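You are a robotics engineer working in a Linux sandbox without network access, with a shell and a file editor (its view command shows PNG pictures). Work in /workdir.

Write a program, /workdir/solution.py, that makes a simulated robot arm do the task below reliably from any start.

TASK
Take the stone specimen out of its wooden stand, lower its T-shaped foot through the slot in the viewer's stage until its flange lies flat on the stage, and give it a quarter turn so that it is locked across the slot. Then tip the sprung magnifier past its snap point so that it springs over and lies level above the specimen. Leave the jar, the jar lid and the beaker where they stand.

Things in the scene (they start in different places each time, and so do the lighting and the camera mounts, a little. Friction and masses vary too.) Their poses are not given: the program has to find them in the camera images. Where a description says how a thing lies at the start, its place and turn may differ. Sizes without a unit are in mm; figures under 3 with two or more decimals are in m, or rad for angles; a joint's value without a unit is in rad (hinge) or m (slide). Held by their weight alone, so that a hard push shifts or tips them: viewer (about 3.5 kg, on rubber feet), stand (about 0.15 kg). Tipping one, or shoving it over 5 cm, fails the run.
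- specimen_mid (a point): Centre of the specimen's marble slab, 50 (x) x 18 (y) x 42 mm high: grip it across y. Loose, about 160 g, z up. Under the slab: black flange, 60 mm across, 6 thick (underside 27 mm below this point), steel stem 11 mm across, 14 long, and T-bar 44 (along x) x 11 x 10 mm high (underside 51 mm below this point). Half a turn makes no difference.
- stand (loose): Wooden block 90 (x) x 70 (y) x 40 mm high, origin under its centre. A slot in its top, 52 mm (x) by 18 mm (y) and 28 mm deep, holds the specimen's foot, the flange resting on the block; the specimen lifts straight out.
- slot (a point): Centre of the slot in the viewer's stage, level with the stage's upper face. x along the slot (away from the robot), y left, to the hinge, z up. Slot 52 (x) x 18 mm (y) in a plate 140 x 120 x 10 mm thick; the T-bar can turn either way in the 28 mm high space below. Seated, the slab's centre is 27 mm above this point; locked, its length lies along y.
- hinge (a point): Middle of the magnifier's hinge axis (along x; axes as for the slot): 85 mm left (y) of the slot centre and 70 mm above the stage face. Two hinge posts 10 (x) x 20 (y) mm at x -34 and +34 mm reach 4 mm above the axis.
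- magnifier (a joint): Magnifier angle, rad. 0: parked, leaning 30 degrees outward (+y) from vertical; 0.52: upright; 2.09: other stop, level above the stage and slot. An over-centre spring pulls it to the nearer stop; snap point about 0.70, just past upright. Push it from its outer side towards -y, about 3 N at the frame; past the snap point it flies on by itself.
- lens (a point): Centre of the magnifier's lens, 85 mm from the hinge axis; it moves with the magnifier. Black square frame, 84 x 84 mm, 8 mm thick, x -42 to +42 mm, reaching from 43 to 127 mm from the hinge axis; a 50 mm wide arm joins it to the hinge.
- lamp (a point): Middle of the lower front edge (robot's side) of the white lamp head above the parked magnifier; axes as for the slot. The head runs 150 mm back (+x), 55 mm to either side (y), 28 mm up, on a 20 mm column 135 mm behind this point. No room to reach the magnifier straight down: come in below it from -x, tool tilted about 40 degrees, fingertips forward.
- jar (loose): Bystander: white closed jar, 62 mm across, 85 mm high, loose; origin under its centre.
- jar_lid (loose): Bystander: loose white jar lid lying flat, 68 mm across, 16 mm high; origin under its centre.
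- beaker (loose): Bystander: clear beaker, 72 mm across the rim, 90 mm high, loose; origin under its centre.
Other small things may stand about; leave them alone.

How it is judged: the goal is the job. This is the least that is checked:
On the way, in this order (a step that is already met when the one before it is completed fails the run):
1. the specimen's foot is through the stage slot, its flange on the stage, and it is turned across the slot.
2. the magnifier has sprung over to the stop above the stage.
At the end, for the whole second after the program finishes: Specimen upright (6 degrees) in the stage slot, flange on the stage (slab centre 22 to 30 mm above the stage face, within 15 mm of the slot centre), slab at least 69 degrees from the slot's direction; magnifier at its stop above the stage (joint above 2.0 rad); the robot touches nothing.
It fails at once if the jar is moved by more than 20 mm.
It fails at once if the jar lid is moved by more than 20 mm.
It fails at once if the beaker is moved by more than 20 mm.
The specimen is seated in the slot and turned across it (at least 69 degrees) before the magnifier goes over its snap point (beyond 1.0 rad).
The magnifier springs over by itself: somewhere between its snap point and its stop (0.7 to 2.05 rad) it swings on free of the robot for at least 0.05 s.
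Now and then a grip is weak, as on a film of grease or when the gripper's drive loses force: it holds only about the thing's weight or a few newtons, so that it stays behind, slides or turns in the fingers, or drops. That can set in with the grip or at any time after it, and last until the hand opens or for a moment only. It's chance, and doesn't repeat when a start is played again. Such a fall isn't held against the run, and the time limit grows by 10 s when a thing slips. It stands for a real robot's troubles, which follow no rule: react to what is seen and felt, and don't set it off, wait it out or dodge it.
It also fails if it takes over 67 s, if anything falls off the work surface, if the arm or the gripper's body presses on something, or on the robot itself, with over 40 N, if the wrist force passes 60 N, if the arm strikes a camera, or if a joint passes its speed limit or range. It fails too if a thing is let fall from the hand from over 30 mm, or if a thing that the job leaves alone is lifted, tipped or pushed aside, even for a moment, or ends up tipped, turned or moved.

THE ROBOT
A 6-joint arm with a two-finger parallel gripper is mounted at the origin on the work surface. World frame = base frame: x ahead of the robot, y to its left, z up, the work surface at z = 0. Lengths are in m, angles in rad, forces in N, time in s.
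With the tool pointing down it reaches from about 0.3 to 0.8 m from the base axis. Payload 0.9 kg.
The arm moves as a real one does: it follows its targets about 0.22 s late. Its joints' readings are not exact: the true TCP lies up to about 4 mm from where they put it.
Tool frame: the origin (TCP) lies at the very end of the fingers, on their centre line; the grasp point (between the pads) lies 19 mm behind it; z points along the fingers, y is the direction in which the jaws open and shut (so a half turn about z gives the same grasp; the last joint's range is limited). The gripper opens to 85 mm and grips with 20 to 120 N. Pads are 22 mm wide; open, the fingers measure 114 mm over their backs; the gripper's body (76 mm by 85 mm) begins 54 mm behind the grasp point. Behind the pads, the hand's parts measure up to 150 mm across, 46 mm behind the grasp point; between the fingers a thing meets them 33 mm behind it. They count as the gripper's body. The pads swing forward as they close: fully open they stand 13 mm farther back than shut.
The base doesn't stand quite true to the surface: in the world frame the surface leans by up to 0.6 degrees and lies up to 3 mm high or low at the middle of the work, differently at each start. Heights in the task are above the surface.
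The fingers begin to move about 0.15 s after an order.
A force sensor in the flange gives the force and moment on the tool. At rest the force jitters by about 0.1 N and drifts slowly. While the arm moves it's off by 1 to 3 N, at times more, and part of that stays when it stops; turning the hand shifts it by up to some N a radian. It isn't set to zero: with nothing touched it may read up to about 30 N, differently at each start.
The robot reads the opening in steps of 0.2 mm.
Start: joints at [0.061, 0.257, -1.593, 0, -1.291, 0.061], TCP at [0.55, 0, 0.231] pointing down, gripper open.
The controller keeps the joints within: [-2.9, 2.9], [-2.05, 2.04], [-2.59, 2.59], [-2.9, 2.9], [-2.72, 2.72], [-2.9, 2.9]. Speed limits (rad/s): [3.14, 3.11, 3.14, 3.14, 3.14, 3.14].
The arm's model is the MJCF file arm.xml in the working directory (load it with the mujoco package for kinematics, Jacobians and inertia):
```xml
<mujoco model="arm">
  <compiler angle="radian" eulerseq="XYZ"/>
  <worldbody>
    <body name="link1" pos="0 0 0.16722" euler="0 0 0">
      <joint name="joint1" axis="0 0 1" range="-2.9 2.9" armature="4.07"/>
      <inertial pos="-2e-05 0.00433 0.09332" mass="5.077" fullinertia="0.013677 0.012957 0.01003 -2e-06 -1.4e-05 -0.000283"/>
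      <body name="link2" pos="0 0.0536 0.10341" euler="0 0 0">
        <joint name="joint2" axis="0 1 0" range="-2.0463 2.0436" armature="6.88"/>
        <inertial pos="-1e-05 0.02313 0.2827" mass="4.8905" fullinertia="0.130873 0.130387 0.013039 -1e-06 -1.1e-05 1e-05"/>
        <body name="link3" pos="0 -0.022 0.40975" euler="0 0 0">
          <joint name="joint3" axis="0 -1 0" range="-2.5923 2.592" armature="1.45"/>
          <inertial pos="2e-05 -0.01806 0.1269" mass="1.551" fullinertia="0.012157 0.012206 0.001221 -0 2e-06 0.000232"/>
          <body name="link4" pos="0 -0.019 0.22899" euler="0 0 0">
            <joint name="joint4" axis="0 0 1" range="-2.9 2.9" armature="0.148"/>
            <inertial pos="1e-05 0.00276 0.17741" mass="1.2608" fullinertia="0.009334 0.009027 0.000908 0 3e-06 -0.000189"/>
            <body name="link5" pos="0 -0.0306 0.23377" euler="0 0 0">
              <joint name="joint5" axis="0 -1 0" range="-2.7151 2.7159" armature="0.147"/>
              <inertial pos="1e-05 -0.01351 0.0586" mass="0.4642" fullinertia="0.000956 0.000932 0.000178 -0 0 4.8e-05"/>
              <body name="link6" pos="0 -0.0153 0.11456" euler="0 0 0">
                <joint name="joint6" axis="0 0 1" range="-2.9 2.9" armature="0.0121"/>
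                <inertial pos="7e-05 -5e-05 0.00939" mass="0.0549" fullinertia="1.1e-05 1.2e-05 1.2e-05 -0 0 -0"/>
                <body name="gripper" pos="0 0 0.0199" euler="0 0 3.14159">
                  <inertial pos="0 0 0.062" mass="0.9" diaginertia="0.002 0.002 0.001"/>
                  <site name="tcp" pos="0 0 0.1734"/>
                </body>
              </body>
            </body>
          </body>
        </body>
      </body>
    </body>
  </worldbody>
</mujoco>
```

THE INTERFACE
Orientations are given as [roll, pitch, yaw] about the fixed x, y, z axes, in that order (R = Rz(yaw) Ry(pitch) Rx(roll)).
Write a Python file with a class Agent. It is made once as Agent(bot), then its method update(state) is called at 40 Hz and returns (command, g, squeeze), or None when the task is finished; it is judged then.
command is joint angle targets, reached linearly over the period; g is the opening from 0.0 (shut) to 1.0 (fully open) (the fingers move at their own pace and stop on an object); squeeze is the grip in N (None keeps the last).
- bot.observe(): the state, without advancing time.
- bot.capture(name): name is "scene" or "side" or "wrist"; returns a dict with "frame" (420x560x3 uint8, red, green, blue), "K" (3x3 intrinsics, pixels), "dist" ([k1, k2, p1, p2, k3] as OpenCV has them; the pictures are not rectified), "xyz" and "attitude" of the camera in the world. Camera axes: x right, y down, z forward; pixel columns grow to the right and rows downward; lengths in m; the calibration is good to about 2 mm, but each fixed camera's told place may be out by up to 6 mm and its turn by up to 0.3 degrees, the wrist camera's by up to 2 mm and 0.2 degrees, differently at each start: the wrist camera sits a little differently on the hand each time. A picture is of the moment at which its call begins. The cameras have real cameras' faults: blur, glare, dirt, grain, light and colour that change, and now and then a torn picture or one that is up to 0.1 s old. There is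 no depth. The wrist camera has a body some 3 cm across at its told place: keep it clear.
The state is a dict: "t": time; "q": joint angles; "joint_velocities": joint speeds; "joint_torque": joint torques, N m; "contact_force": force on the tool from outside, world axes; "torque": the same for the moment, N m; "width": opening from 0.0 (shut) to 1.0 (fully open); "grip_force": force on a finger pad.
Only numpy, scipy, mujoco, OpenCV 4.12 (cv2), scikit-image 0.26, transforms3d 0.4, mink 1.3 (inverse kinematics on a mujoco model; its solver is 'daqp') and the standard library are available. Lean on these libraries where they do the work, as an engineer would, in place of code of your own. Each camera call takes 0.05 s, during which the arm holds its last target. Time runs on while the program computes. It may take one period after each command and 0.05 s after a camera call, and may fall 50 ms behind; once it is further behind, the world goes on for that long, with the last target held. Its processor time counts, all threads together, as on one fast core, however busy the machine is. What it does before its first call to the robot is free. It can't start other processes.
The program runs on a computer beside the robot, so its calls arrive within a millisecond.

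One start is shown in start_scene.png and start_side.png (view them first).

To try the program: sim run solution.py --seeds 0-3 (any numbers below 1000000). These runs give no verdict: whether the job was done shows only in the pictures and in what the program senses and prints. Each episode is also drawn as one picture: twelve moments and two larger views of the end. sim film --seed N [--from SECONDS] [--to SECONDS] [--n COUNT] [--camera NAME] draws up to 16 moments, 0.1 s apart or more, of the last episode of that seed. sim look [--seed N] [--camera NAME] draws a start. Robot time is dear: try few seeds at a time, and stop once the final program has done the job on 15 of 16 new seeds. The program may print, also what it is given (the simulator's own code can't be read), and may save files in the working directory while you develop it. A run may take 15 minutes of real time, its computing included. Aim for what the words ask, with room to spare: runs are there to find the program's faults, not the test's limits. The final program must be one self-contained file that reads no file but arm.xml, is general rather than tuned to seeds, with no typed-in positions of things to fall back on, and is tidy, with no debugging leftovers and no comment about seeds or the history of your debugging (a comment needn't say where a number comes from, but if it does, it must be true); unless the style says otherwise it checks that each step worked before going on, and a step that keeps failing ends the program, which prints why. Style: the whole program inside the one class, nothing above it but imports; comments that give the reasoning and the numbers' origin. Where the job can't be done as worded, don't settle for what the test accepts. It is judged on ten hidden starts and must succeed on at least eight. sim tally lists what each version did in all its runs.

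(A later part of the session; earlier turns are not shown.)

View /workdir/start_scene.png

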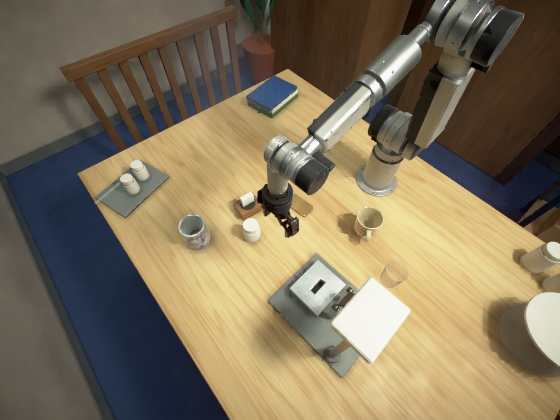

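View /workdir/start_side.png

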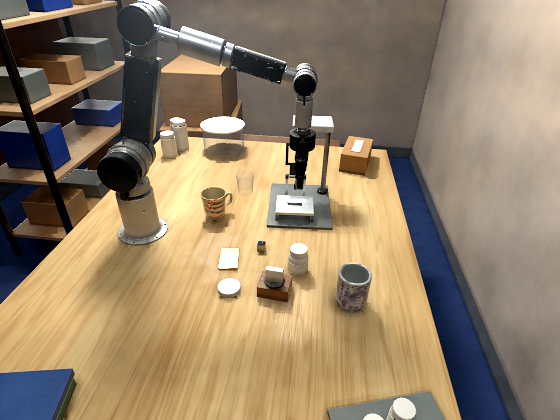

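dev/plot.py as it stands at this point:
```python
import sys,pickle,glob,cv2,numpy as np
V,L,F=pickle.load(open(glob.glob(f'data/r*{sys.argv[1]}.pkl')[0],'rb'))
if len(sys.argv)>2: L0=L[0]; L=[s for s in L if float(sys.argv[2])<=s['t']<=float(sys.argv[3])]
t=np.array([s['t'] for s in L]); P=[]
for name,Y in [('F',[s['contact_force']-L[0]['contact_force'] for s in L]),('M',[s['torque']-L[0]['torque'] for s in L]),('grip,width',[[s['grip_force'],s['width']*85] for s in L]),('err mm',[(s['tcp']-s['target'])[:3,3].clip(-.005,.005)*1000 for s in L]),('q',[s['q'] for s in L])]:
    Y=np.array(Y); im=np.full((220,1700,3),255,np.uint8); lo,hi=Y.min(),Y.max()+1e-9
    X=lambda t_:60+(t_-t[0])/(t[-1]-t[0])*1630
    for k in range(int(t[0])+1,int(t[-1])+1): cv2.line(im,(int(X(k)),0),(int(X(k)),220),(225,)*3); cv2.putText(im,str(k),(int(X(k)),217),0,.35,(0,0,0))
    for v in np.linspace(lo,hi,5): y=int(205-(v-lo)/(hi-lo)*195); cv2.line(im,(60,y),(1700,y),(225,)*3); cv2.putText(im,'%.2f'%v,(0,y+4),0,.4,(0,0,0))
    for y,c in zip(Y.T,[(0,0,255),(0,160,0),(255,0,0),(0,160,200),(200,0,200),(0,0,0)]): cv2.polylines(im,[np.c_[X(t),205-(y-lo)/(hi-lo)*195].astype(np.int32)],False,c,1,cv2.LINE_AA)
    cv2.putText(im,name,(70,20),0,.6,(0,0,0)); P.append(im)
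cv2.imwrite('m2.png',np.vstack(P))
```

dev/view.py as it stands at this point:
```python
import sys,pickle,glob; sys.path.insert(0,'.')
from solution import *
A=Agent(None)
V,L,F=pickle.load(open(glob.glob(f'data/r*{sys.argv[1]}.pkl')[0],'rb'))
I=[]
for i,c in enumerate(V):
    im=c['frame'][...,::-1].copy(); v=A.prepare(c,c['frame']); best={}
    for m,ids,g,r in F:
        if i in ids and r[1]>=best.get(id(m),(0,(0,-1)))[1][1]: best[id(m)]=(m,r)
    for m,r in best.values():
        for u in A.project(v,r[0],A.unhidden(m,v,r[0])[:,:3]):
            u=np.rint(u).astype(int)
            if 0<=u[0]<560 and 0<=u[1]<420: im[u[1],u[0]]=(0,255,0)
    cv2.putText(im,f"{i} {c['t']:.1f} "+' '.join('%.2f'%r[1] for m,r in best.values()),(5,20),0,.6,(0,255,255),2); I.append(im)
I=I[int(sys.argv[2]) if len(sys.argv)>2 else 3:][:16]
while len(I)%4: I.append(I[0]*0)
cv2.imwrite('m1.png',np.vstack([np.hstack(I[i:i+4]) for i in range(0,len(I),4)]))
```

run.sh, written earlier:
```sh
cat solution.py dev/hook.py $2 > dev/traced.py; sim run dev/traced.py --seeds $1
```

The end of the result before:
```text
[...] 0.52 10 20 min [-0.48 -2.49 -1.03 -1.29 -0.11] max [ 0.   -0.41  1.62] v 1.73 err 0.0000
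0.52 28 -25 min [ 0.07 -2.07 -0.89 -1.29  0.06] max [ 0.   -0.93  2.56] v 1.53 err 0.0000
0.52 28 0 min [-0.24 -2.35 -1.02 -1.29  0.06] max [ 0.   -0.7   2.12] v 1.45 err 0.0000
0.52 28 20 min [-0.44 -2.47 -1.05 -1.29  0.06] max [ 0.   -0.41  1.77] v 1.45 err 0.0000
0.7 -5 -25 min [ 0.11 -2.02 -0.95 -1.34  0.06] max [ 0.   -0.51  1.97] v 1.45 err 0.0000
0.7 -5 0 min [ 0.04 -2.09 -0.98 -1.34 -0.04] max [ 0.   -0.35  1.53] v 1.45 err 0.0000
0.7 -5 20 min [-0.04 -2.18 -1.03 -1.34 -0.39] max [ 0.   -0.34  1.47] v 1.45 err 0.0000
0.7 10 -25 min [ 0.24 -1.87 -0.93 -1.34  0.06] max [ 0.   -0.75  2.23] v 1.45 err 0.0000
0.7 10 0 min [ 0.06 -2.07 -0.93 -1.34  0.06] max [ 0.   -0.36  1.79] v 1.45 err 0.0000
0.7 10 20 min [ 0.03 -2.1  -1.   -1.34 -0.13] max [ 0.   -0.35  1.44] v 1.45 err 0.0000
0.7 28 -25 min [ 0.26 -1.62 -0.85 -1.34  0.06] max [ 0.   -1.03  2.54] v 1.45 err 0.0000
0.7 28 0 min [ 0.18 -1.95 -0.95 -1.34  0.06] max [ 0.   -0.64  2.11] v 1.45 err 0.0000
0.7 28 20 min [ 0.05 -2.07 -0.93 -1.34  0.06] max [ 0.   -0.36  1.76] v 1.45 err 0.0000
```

```bash
cd /workdir; sh dev/run.sh 1-6
```

```text
seed 1: ran (30.39 s, 0.29 s of it while the program computed)
  peaks (forces smoothed over 0.04 s; joint_speed as a share of its limit): {'wrist_N': 17.64, 'joint_speed': 0.43}
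  printed:
      3.9 s  slot at [0.5305 0.2154 0.0524], edges matched 0.91
      7.0 s  specimen at [ 0.4802 -0.2579  0.0659], edges matched 0.96
      9.1 s  grip [ -0.1  -1.  -10.1] 0.84
     10.0 s  check [ 0.3 -0.1  0.4] 0.4 0.75 F 70
     13.8 s  check [-0.2 -0.1 -0.2] 0.5 0.83 F 70
     17.3 s  check [ 0.2 -0.1  0.1] 0.4 0.76 F 71
     17.3 s  flange -5.5 mm above the stage, touched True
     22.4 s  specimen at [0.532  0.2145 0.0733], edges matched 0.95
     22.4 s  specimen locked
     28.9 s  magnifier's frame matched 0.70 where it should lie
    log 17639_47
seed 2: ran (32.94 s, 0.47 s of it while the program computed)
  peaks (forces smoothed over 0.04 s; joint_speed as a share of its limit): {'wrist_N': 14.38, 'joint_speed': 0.43}
  printed:
      3.8 s  slot at [0.4776 0.1848 0.0506], edges matched 0.96
      6.1 s  specimen at [ 0.4318 -0.0939  0.0652], edges matched 0.96
      8.3 s  grip [-0.8  0.5 -9.5] 0.87
      9.2 s  check [-0.   0.   0.1] 0.5 0.82 F 20
     12.3 s  check [-0.6  0.1 -0.4] 2.4 0.74 F 20
     15.9 s  check [ 0.9 -0.2  5.5] 5.9 0.71 F 24
     15.9 s  the specimen has moved 6 mm and 6 degrees in the fingers
     15.9 s  flange -1.3 mm above the stage, touched False
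     17.7 s  specimen at [0.4776 0.184  0.0762], edges matched 0.82
     19.8 s  grip [-1.4  0.3 -9.7] 0.64
     24.9 s  specimen at [0.4767 0.1826 0.0758], edges matched 0.86
     24.9 s  specimen locked
     31.5 s  magnifier's frame matched 0.66 where it should lie
    log 17639_911
seed 3: ran (29.71 s, 0.28 s of it while the program computed)
  peaks (forces smoothed over 0.04 s; joint_speed as a share of its limit): {'wrist_N': 10.59, 'joint_speed': 0.43}
  printed:
      3.9 s  slot at [0.6157 0.1401 0.0507], edges matched 0.95
      6.7 s  specimen at [ 0.611  -0.2658  0.0656], edges matched 0.98
      8.9 s  grip [-0.7  0.3 -9.1] 0.90
      9.8 s  check [-0.2 -0.  -0.4] 0.4 0.87 F 70
     13.3 s  check [-0.  -0.  -0.5] 0.7 0.76 F 70
     16.6 s  check [-0.1 -0.1 -0.7] 0.0 0.85 F 72
     16.6 s  flange -3.1 mm above the stage, touched True
     21.7 s  specimen at [0.616  0.1409 0.0737], edges matched 0.90
     21.7 s  specimen locked
     28.3 s  magnifier's frame matched 0.77 where it should lie
    log 17639_844
seed 4: ran (34.3 s, 0.4 s of it while the program computed)
  peaks (forces smoothed over 0.04 s; joint_speed as a share of its limit): {'wrist_N': 13.68, 'joint_speed': 0.43}
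  printed:
      3.8 s  slot at [ 0.6095 -0.0044  0.0518], edges matched 0.84
      6.6 s  specimen at [ 0.5459 -0.4208  0.0663], edges matched 0.97
      8.8 s  grip [ -0.1   0.4 -10.8] 0.96
      9.7 s  check [ -0.9   0.1 -12.9] 0.2 0.91 F 6
      9.7 s  the specimen has moved 13 mm and 0 degrees in the fingers
     11.8 s  specimen at [ 0.5448 -0.4212  0.0662], edges matched 0.94
     14.0 s  grip [ -0.1   0.4 -10.8] 0.95
     14.9 s  check [0.2 0.  0.2] 0.0 0.87 F 70
     18.5 s  check [ 0.2 -0.1  0.3] 0.0 0.80 F 70
     21.9 s  check [-0.1  0.  -0. ] 0.3 0.82 F 72
     21.9 s  flange -4.2 mm above the stage, touched True
     26.3 s  specimen at [ 0.6098 -0.0054  0.0737], edges matched 0.96
     26.3 s  specimen locked
     32.9 s  magnifier's frame matched 0.58 where it should lie
    log 17639_353
seed 5: ran (28.72 s, 0.28 s of it while the program computed)
  peaks (forces smoothed over 0.04 s; joint_speed as a share of its limit): {'wrist_N': 16.66, 'joint_speed': 0.43}
  printed:
      3.6 s  slot at [0.5167 0.088  0.051 ], edges matched 0.92
      6.1 s  specimen at [ 0.3755 -0.1975  0.0652], edges matched 0.91
      8.2 s  grip [ -0.8   0.9 -10.7] 0.81
      9.2 s  check [ 0.1 -0.   0. ] 0.0 0.75 F 69
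     12.4 s  check [-0.1  0.1 -0.8] 0.6 0.67 F 69
     15.6 s  check [-0.9  0.3 -1.8] 0.7 0.76 F 72
     15.6 s  flange -1.3 mm above the stage, touched True
     20.7 s  specimen at [0.5172 0.0884 0.0754], edges matched 0.82
     20.7 s  specimen locked
     27.3 s  magnifier's frame matched 0.59 where it should lie
    log 17668_437
seed 6: ran (27.46 s, 0.28 s of it while the program computed)
  peaks (forces smoothed over 0.04 s; joint_speed as a share of its limit): {'wrist_N': 16.81, 'joint_speed': 0.43}
  printed:
      3.6 s  slot at [0.5262 0.0318 0.0538], edges matched 0.77
      5.8 s  specimen at [ 0.4629 -0.2012  0.0677], edges matched 0.85
      8.0 s  grip [  0.1   0.9 -11.9] 0.94
      8.9 s  check [-0.9  0.1 -1. ] 1.0 0.84 F 70
     11.8 s  check [-0.3  0.  -0.3] 0.3 0.86 F 70
     15.1 s  check [-0.5  0.1 -0.5] 0.2 0.92 F 72
     15.1 s  flange -2.8 mm above the stage, touched True
     19.5 s  specimen at [0.5264 0.0327 0.0773], edges matched 0.96
     19.5 s  specimen locked
     26.0 s  magnifier's frame matched 0.68 where it should lie
    log 17670_532
seed 1 drawn, picture: /workdir/pics/film_16_1.png
seed 2 drawn, picture: /workdir/pics/film_16_2.png
seed 3 drawn, picture: /workdir/pics/film_16_3.png
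seed 4 drawn, picture: /workdir/pics/film_16_4.png
seed 5 drawn, picture: /workdir/pics/film_16_5.png
seed 6 drawn, picture: /workdir/pics/film_16_6.png
6 run
```

```bash
cd /workdir; python dev/plot.py 911 7 26; cp m2.png m3.png; python dev/plot.py 353 7 17; python dev/view.py 911
```

View /workdir/m3.png

View /workdir/m1.png

View /workdir/m2.png

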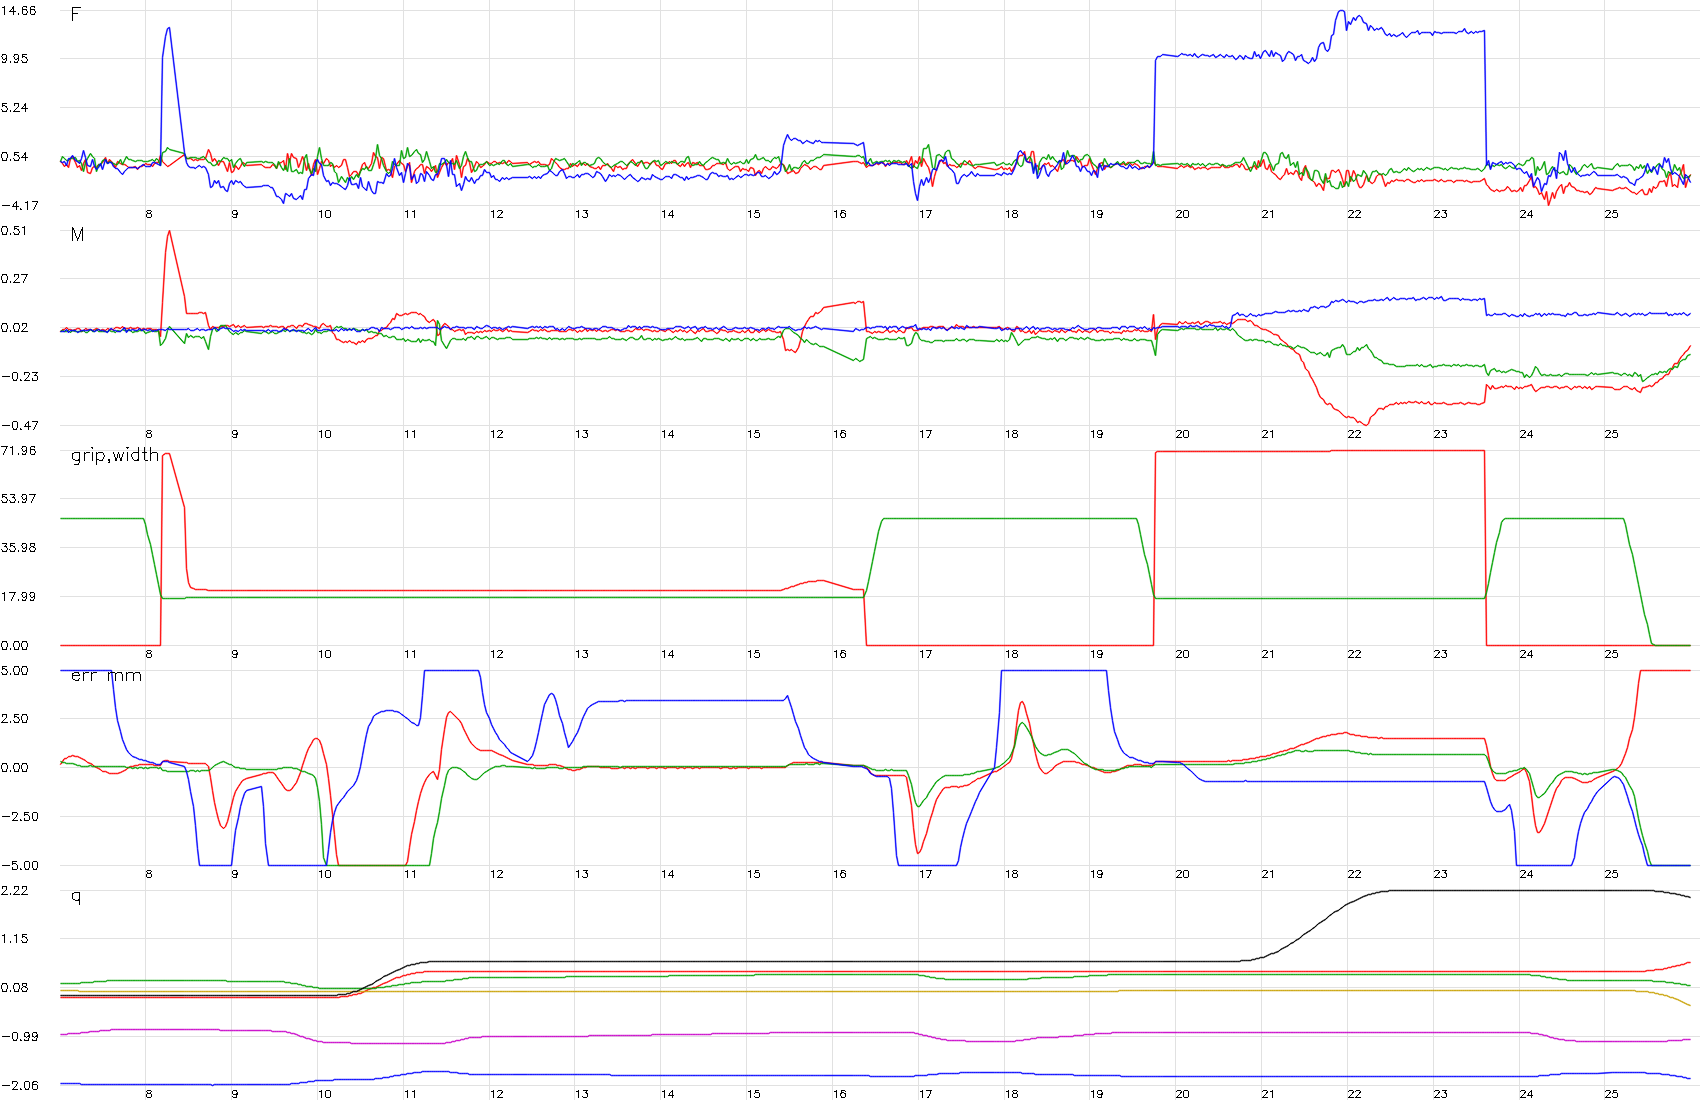

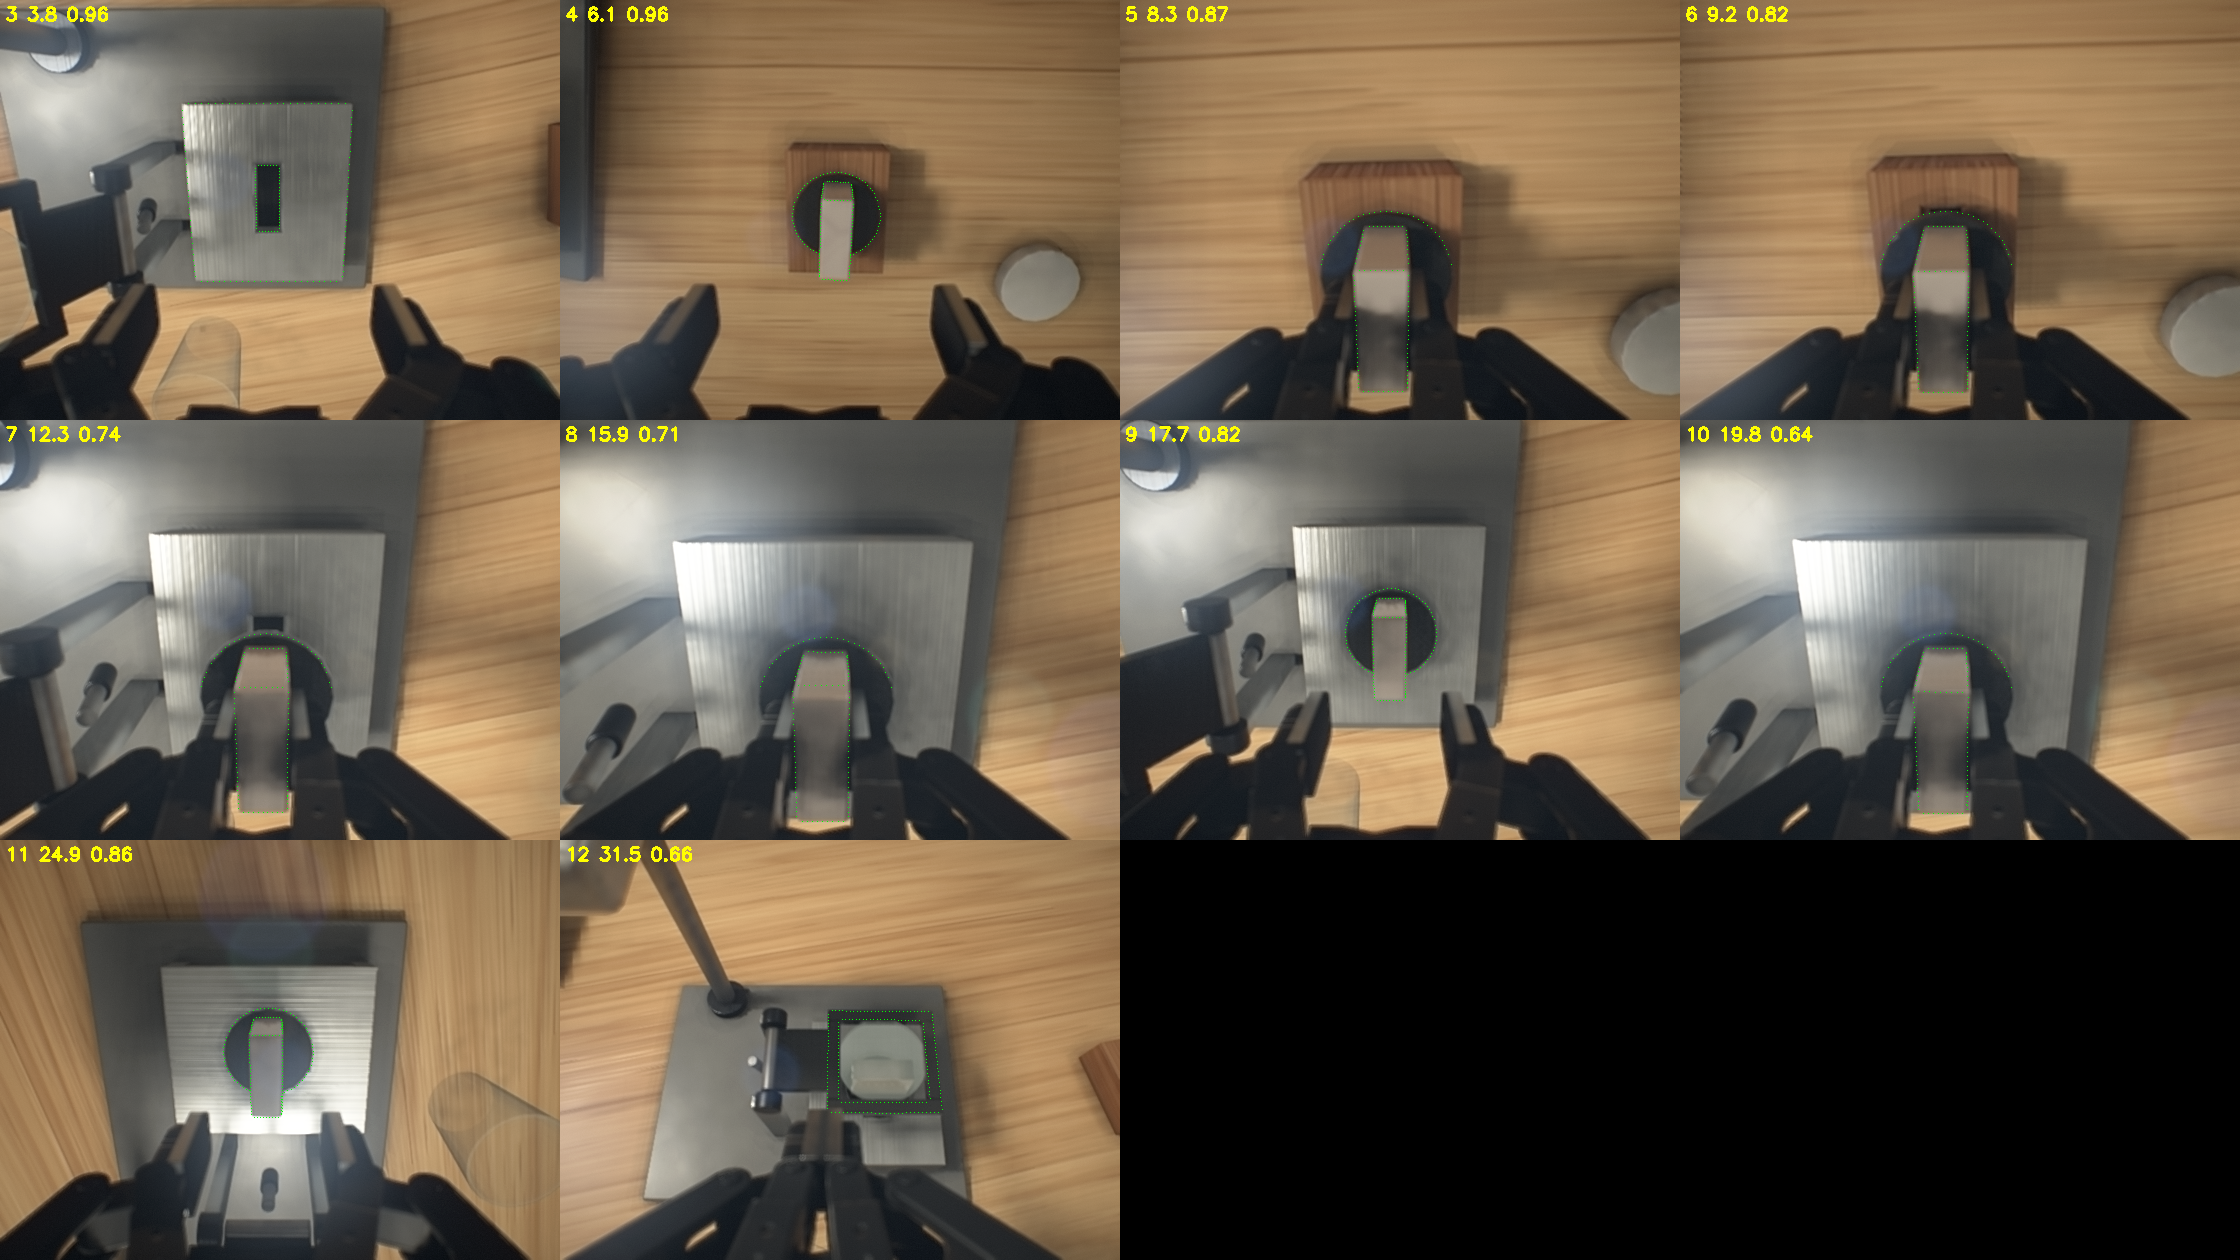

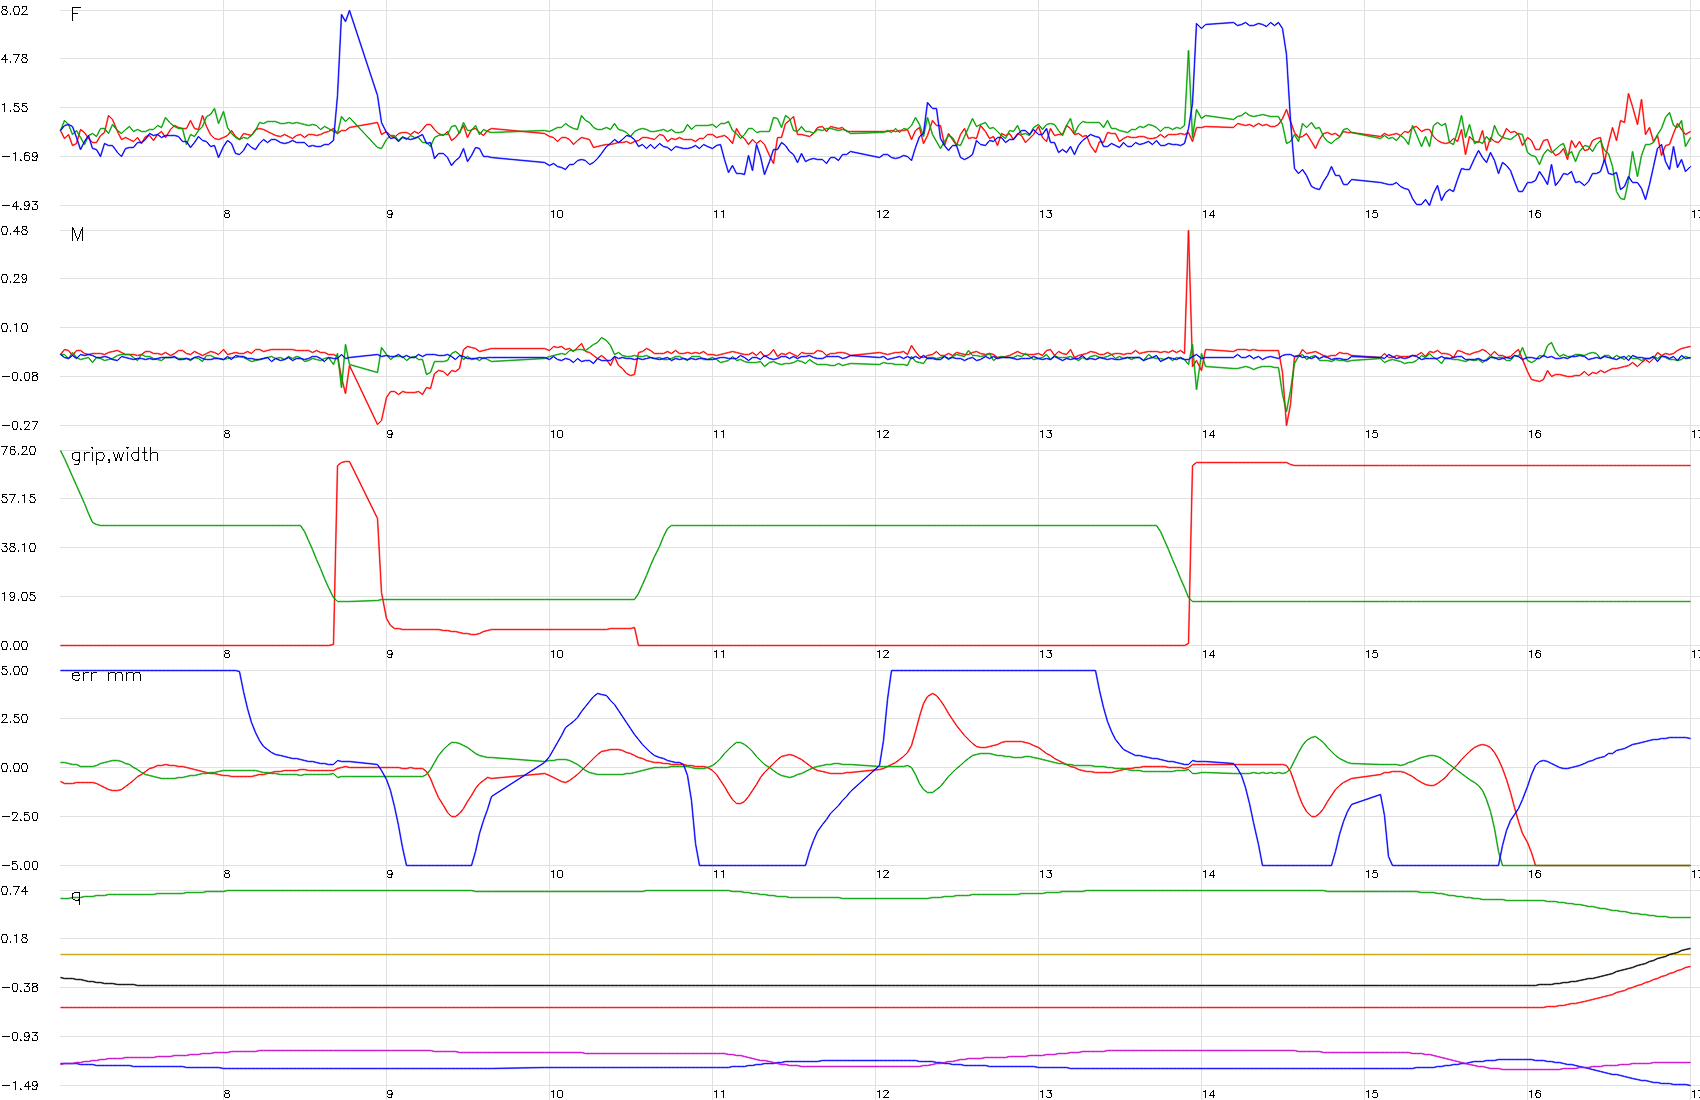

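```bash
cd /workdir; cat > dev/drop.py <<'E'
import mujoco,numpy as np,collections
from scipy.spatial.transform import Rotation as R
for sr in ('0.005 1','0.02 1'):
  for condim in (3,6):
    m=mujoco.MjModel.from_xml_string(f'''<mujoco><option timestep="0.002" cone="elliptic"/><default><geom solref="{sr}" condim="{condim}" friction=".6 .005 .0003"/></default><worldbody><geom type="plane" size="1 1 1"/><body><freejoint/>
<geom type="box" size=".025 .009 .021" mass=".102"/><geom type="cylinder" size=".03 .003" pos="0 0 -.024" mass=".022"/><geom type="cylinder" size=".0055 .007" pos="0 0 -.034" mass=".008"/><geom type="box" size=".022 .0055 .005" pos="0 0 -.046" mass=".03"/></body></worldbody></mujoco>''')
    d=mujoco.MjData(m); g=np.random.default_rng(0); C=collections.Counter(); D=[]
    for i in range(150):
        mujoco.mj_resetData(m,d); d.qpos[:3]=[0,0,.051+g.uniform(.08,.13)]; d.qpos[3:]=R.from_rotvec(g.normal(0,[.02,.08,.3])).as_quat(scalar_first=True); d.qvel[:2]=[g.normal(0,.05),g.uniform(0,.5)]
        mujoco.mj_step(m,d,2000); M=d.xmat[1].reshape(3,3); C[(int(round(np.degrees(np.arccos(M[2,2]))/5)*5),round(abs(M[2,0]),1),round(d.qpos[2],3))]+=1; D.append(np.hypot(*d.qpos[:2]))
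    print(sr,condim,[(tuple(map(float,k)),v) for k,v in C.most_common(7)],np.percentile(D,[50,95]))
E
python dev/drop.py
```

```text
/workdir/dev/drop.py:10: RuntimeWarning: invalid value encountered in arccos
  mujoco.mj_step(m,d,2000); M=d.xmat[1].reshape(3,3); C[(int(round(np.degrees(np.arccos(M[2,2]))/5)*5),round(abs(M[2,0]),1),round(d.qpos[2],3))]+=1; D.append(np.hypot(*d.qpos[:2]))
Traceback (most recent call last):
  File "/workdir/dev/drop.py", line 10, in <module>
    mujoco.mj_step(m,d,2000); M=d.xmat[1].reshape(3,3); C[(int(round(np.degrees(np.arccos(M[2,2]))/5)*5),round(abs(M[2,0]),1),round(d.qpos[2],3))]+=1; D.append(np.hypot(*d.qpos[:2]))
                                                               ~~~~~^^^^^^^^^^^^^^^^^^^^^^^^^^^^^^^^^
ValueError: cannot convert float NaN to integer
```

```bash
cd /workdir; sed -i 's/np.arccos(M\[2,2\])/np.arccos(M[2,2].clip(-1,1))/' dev/drop.py; python dev/drop.py
```

```text
0.005 1 3 [((115.0, 0.0, 0.017), 89), ((0.0, 0.0, 0.051), 33), ((95.0, 1.0, 0.027), 28)] [0.11504714 0.15609784]
0.005 1 6 [((115.0, 0.0, 0.017), 82), ((95.0, 1.0, 0.027), 35), ((0.0, 0.0, 0.051), 33)] [0.11329877 0.1531445 ]
0.02 1 3 [((0.0, 0.0, 0.051), 93), ((115.0, 0.0, 0.017), 57)] [0.03993706 0.15230499]
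0.02 1 6 [((0.0, 0.0, 0.051), 96), ((115.0, 0.0, 0.017), 54)] [0.03992042 0.15217818]
```

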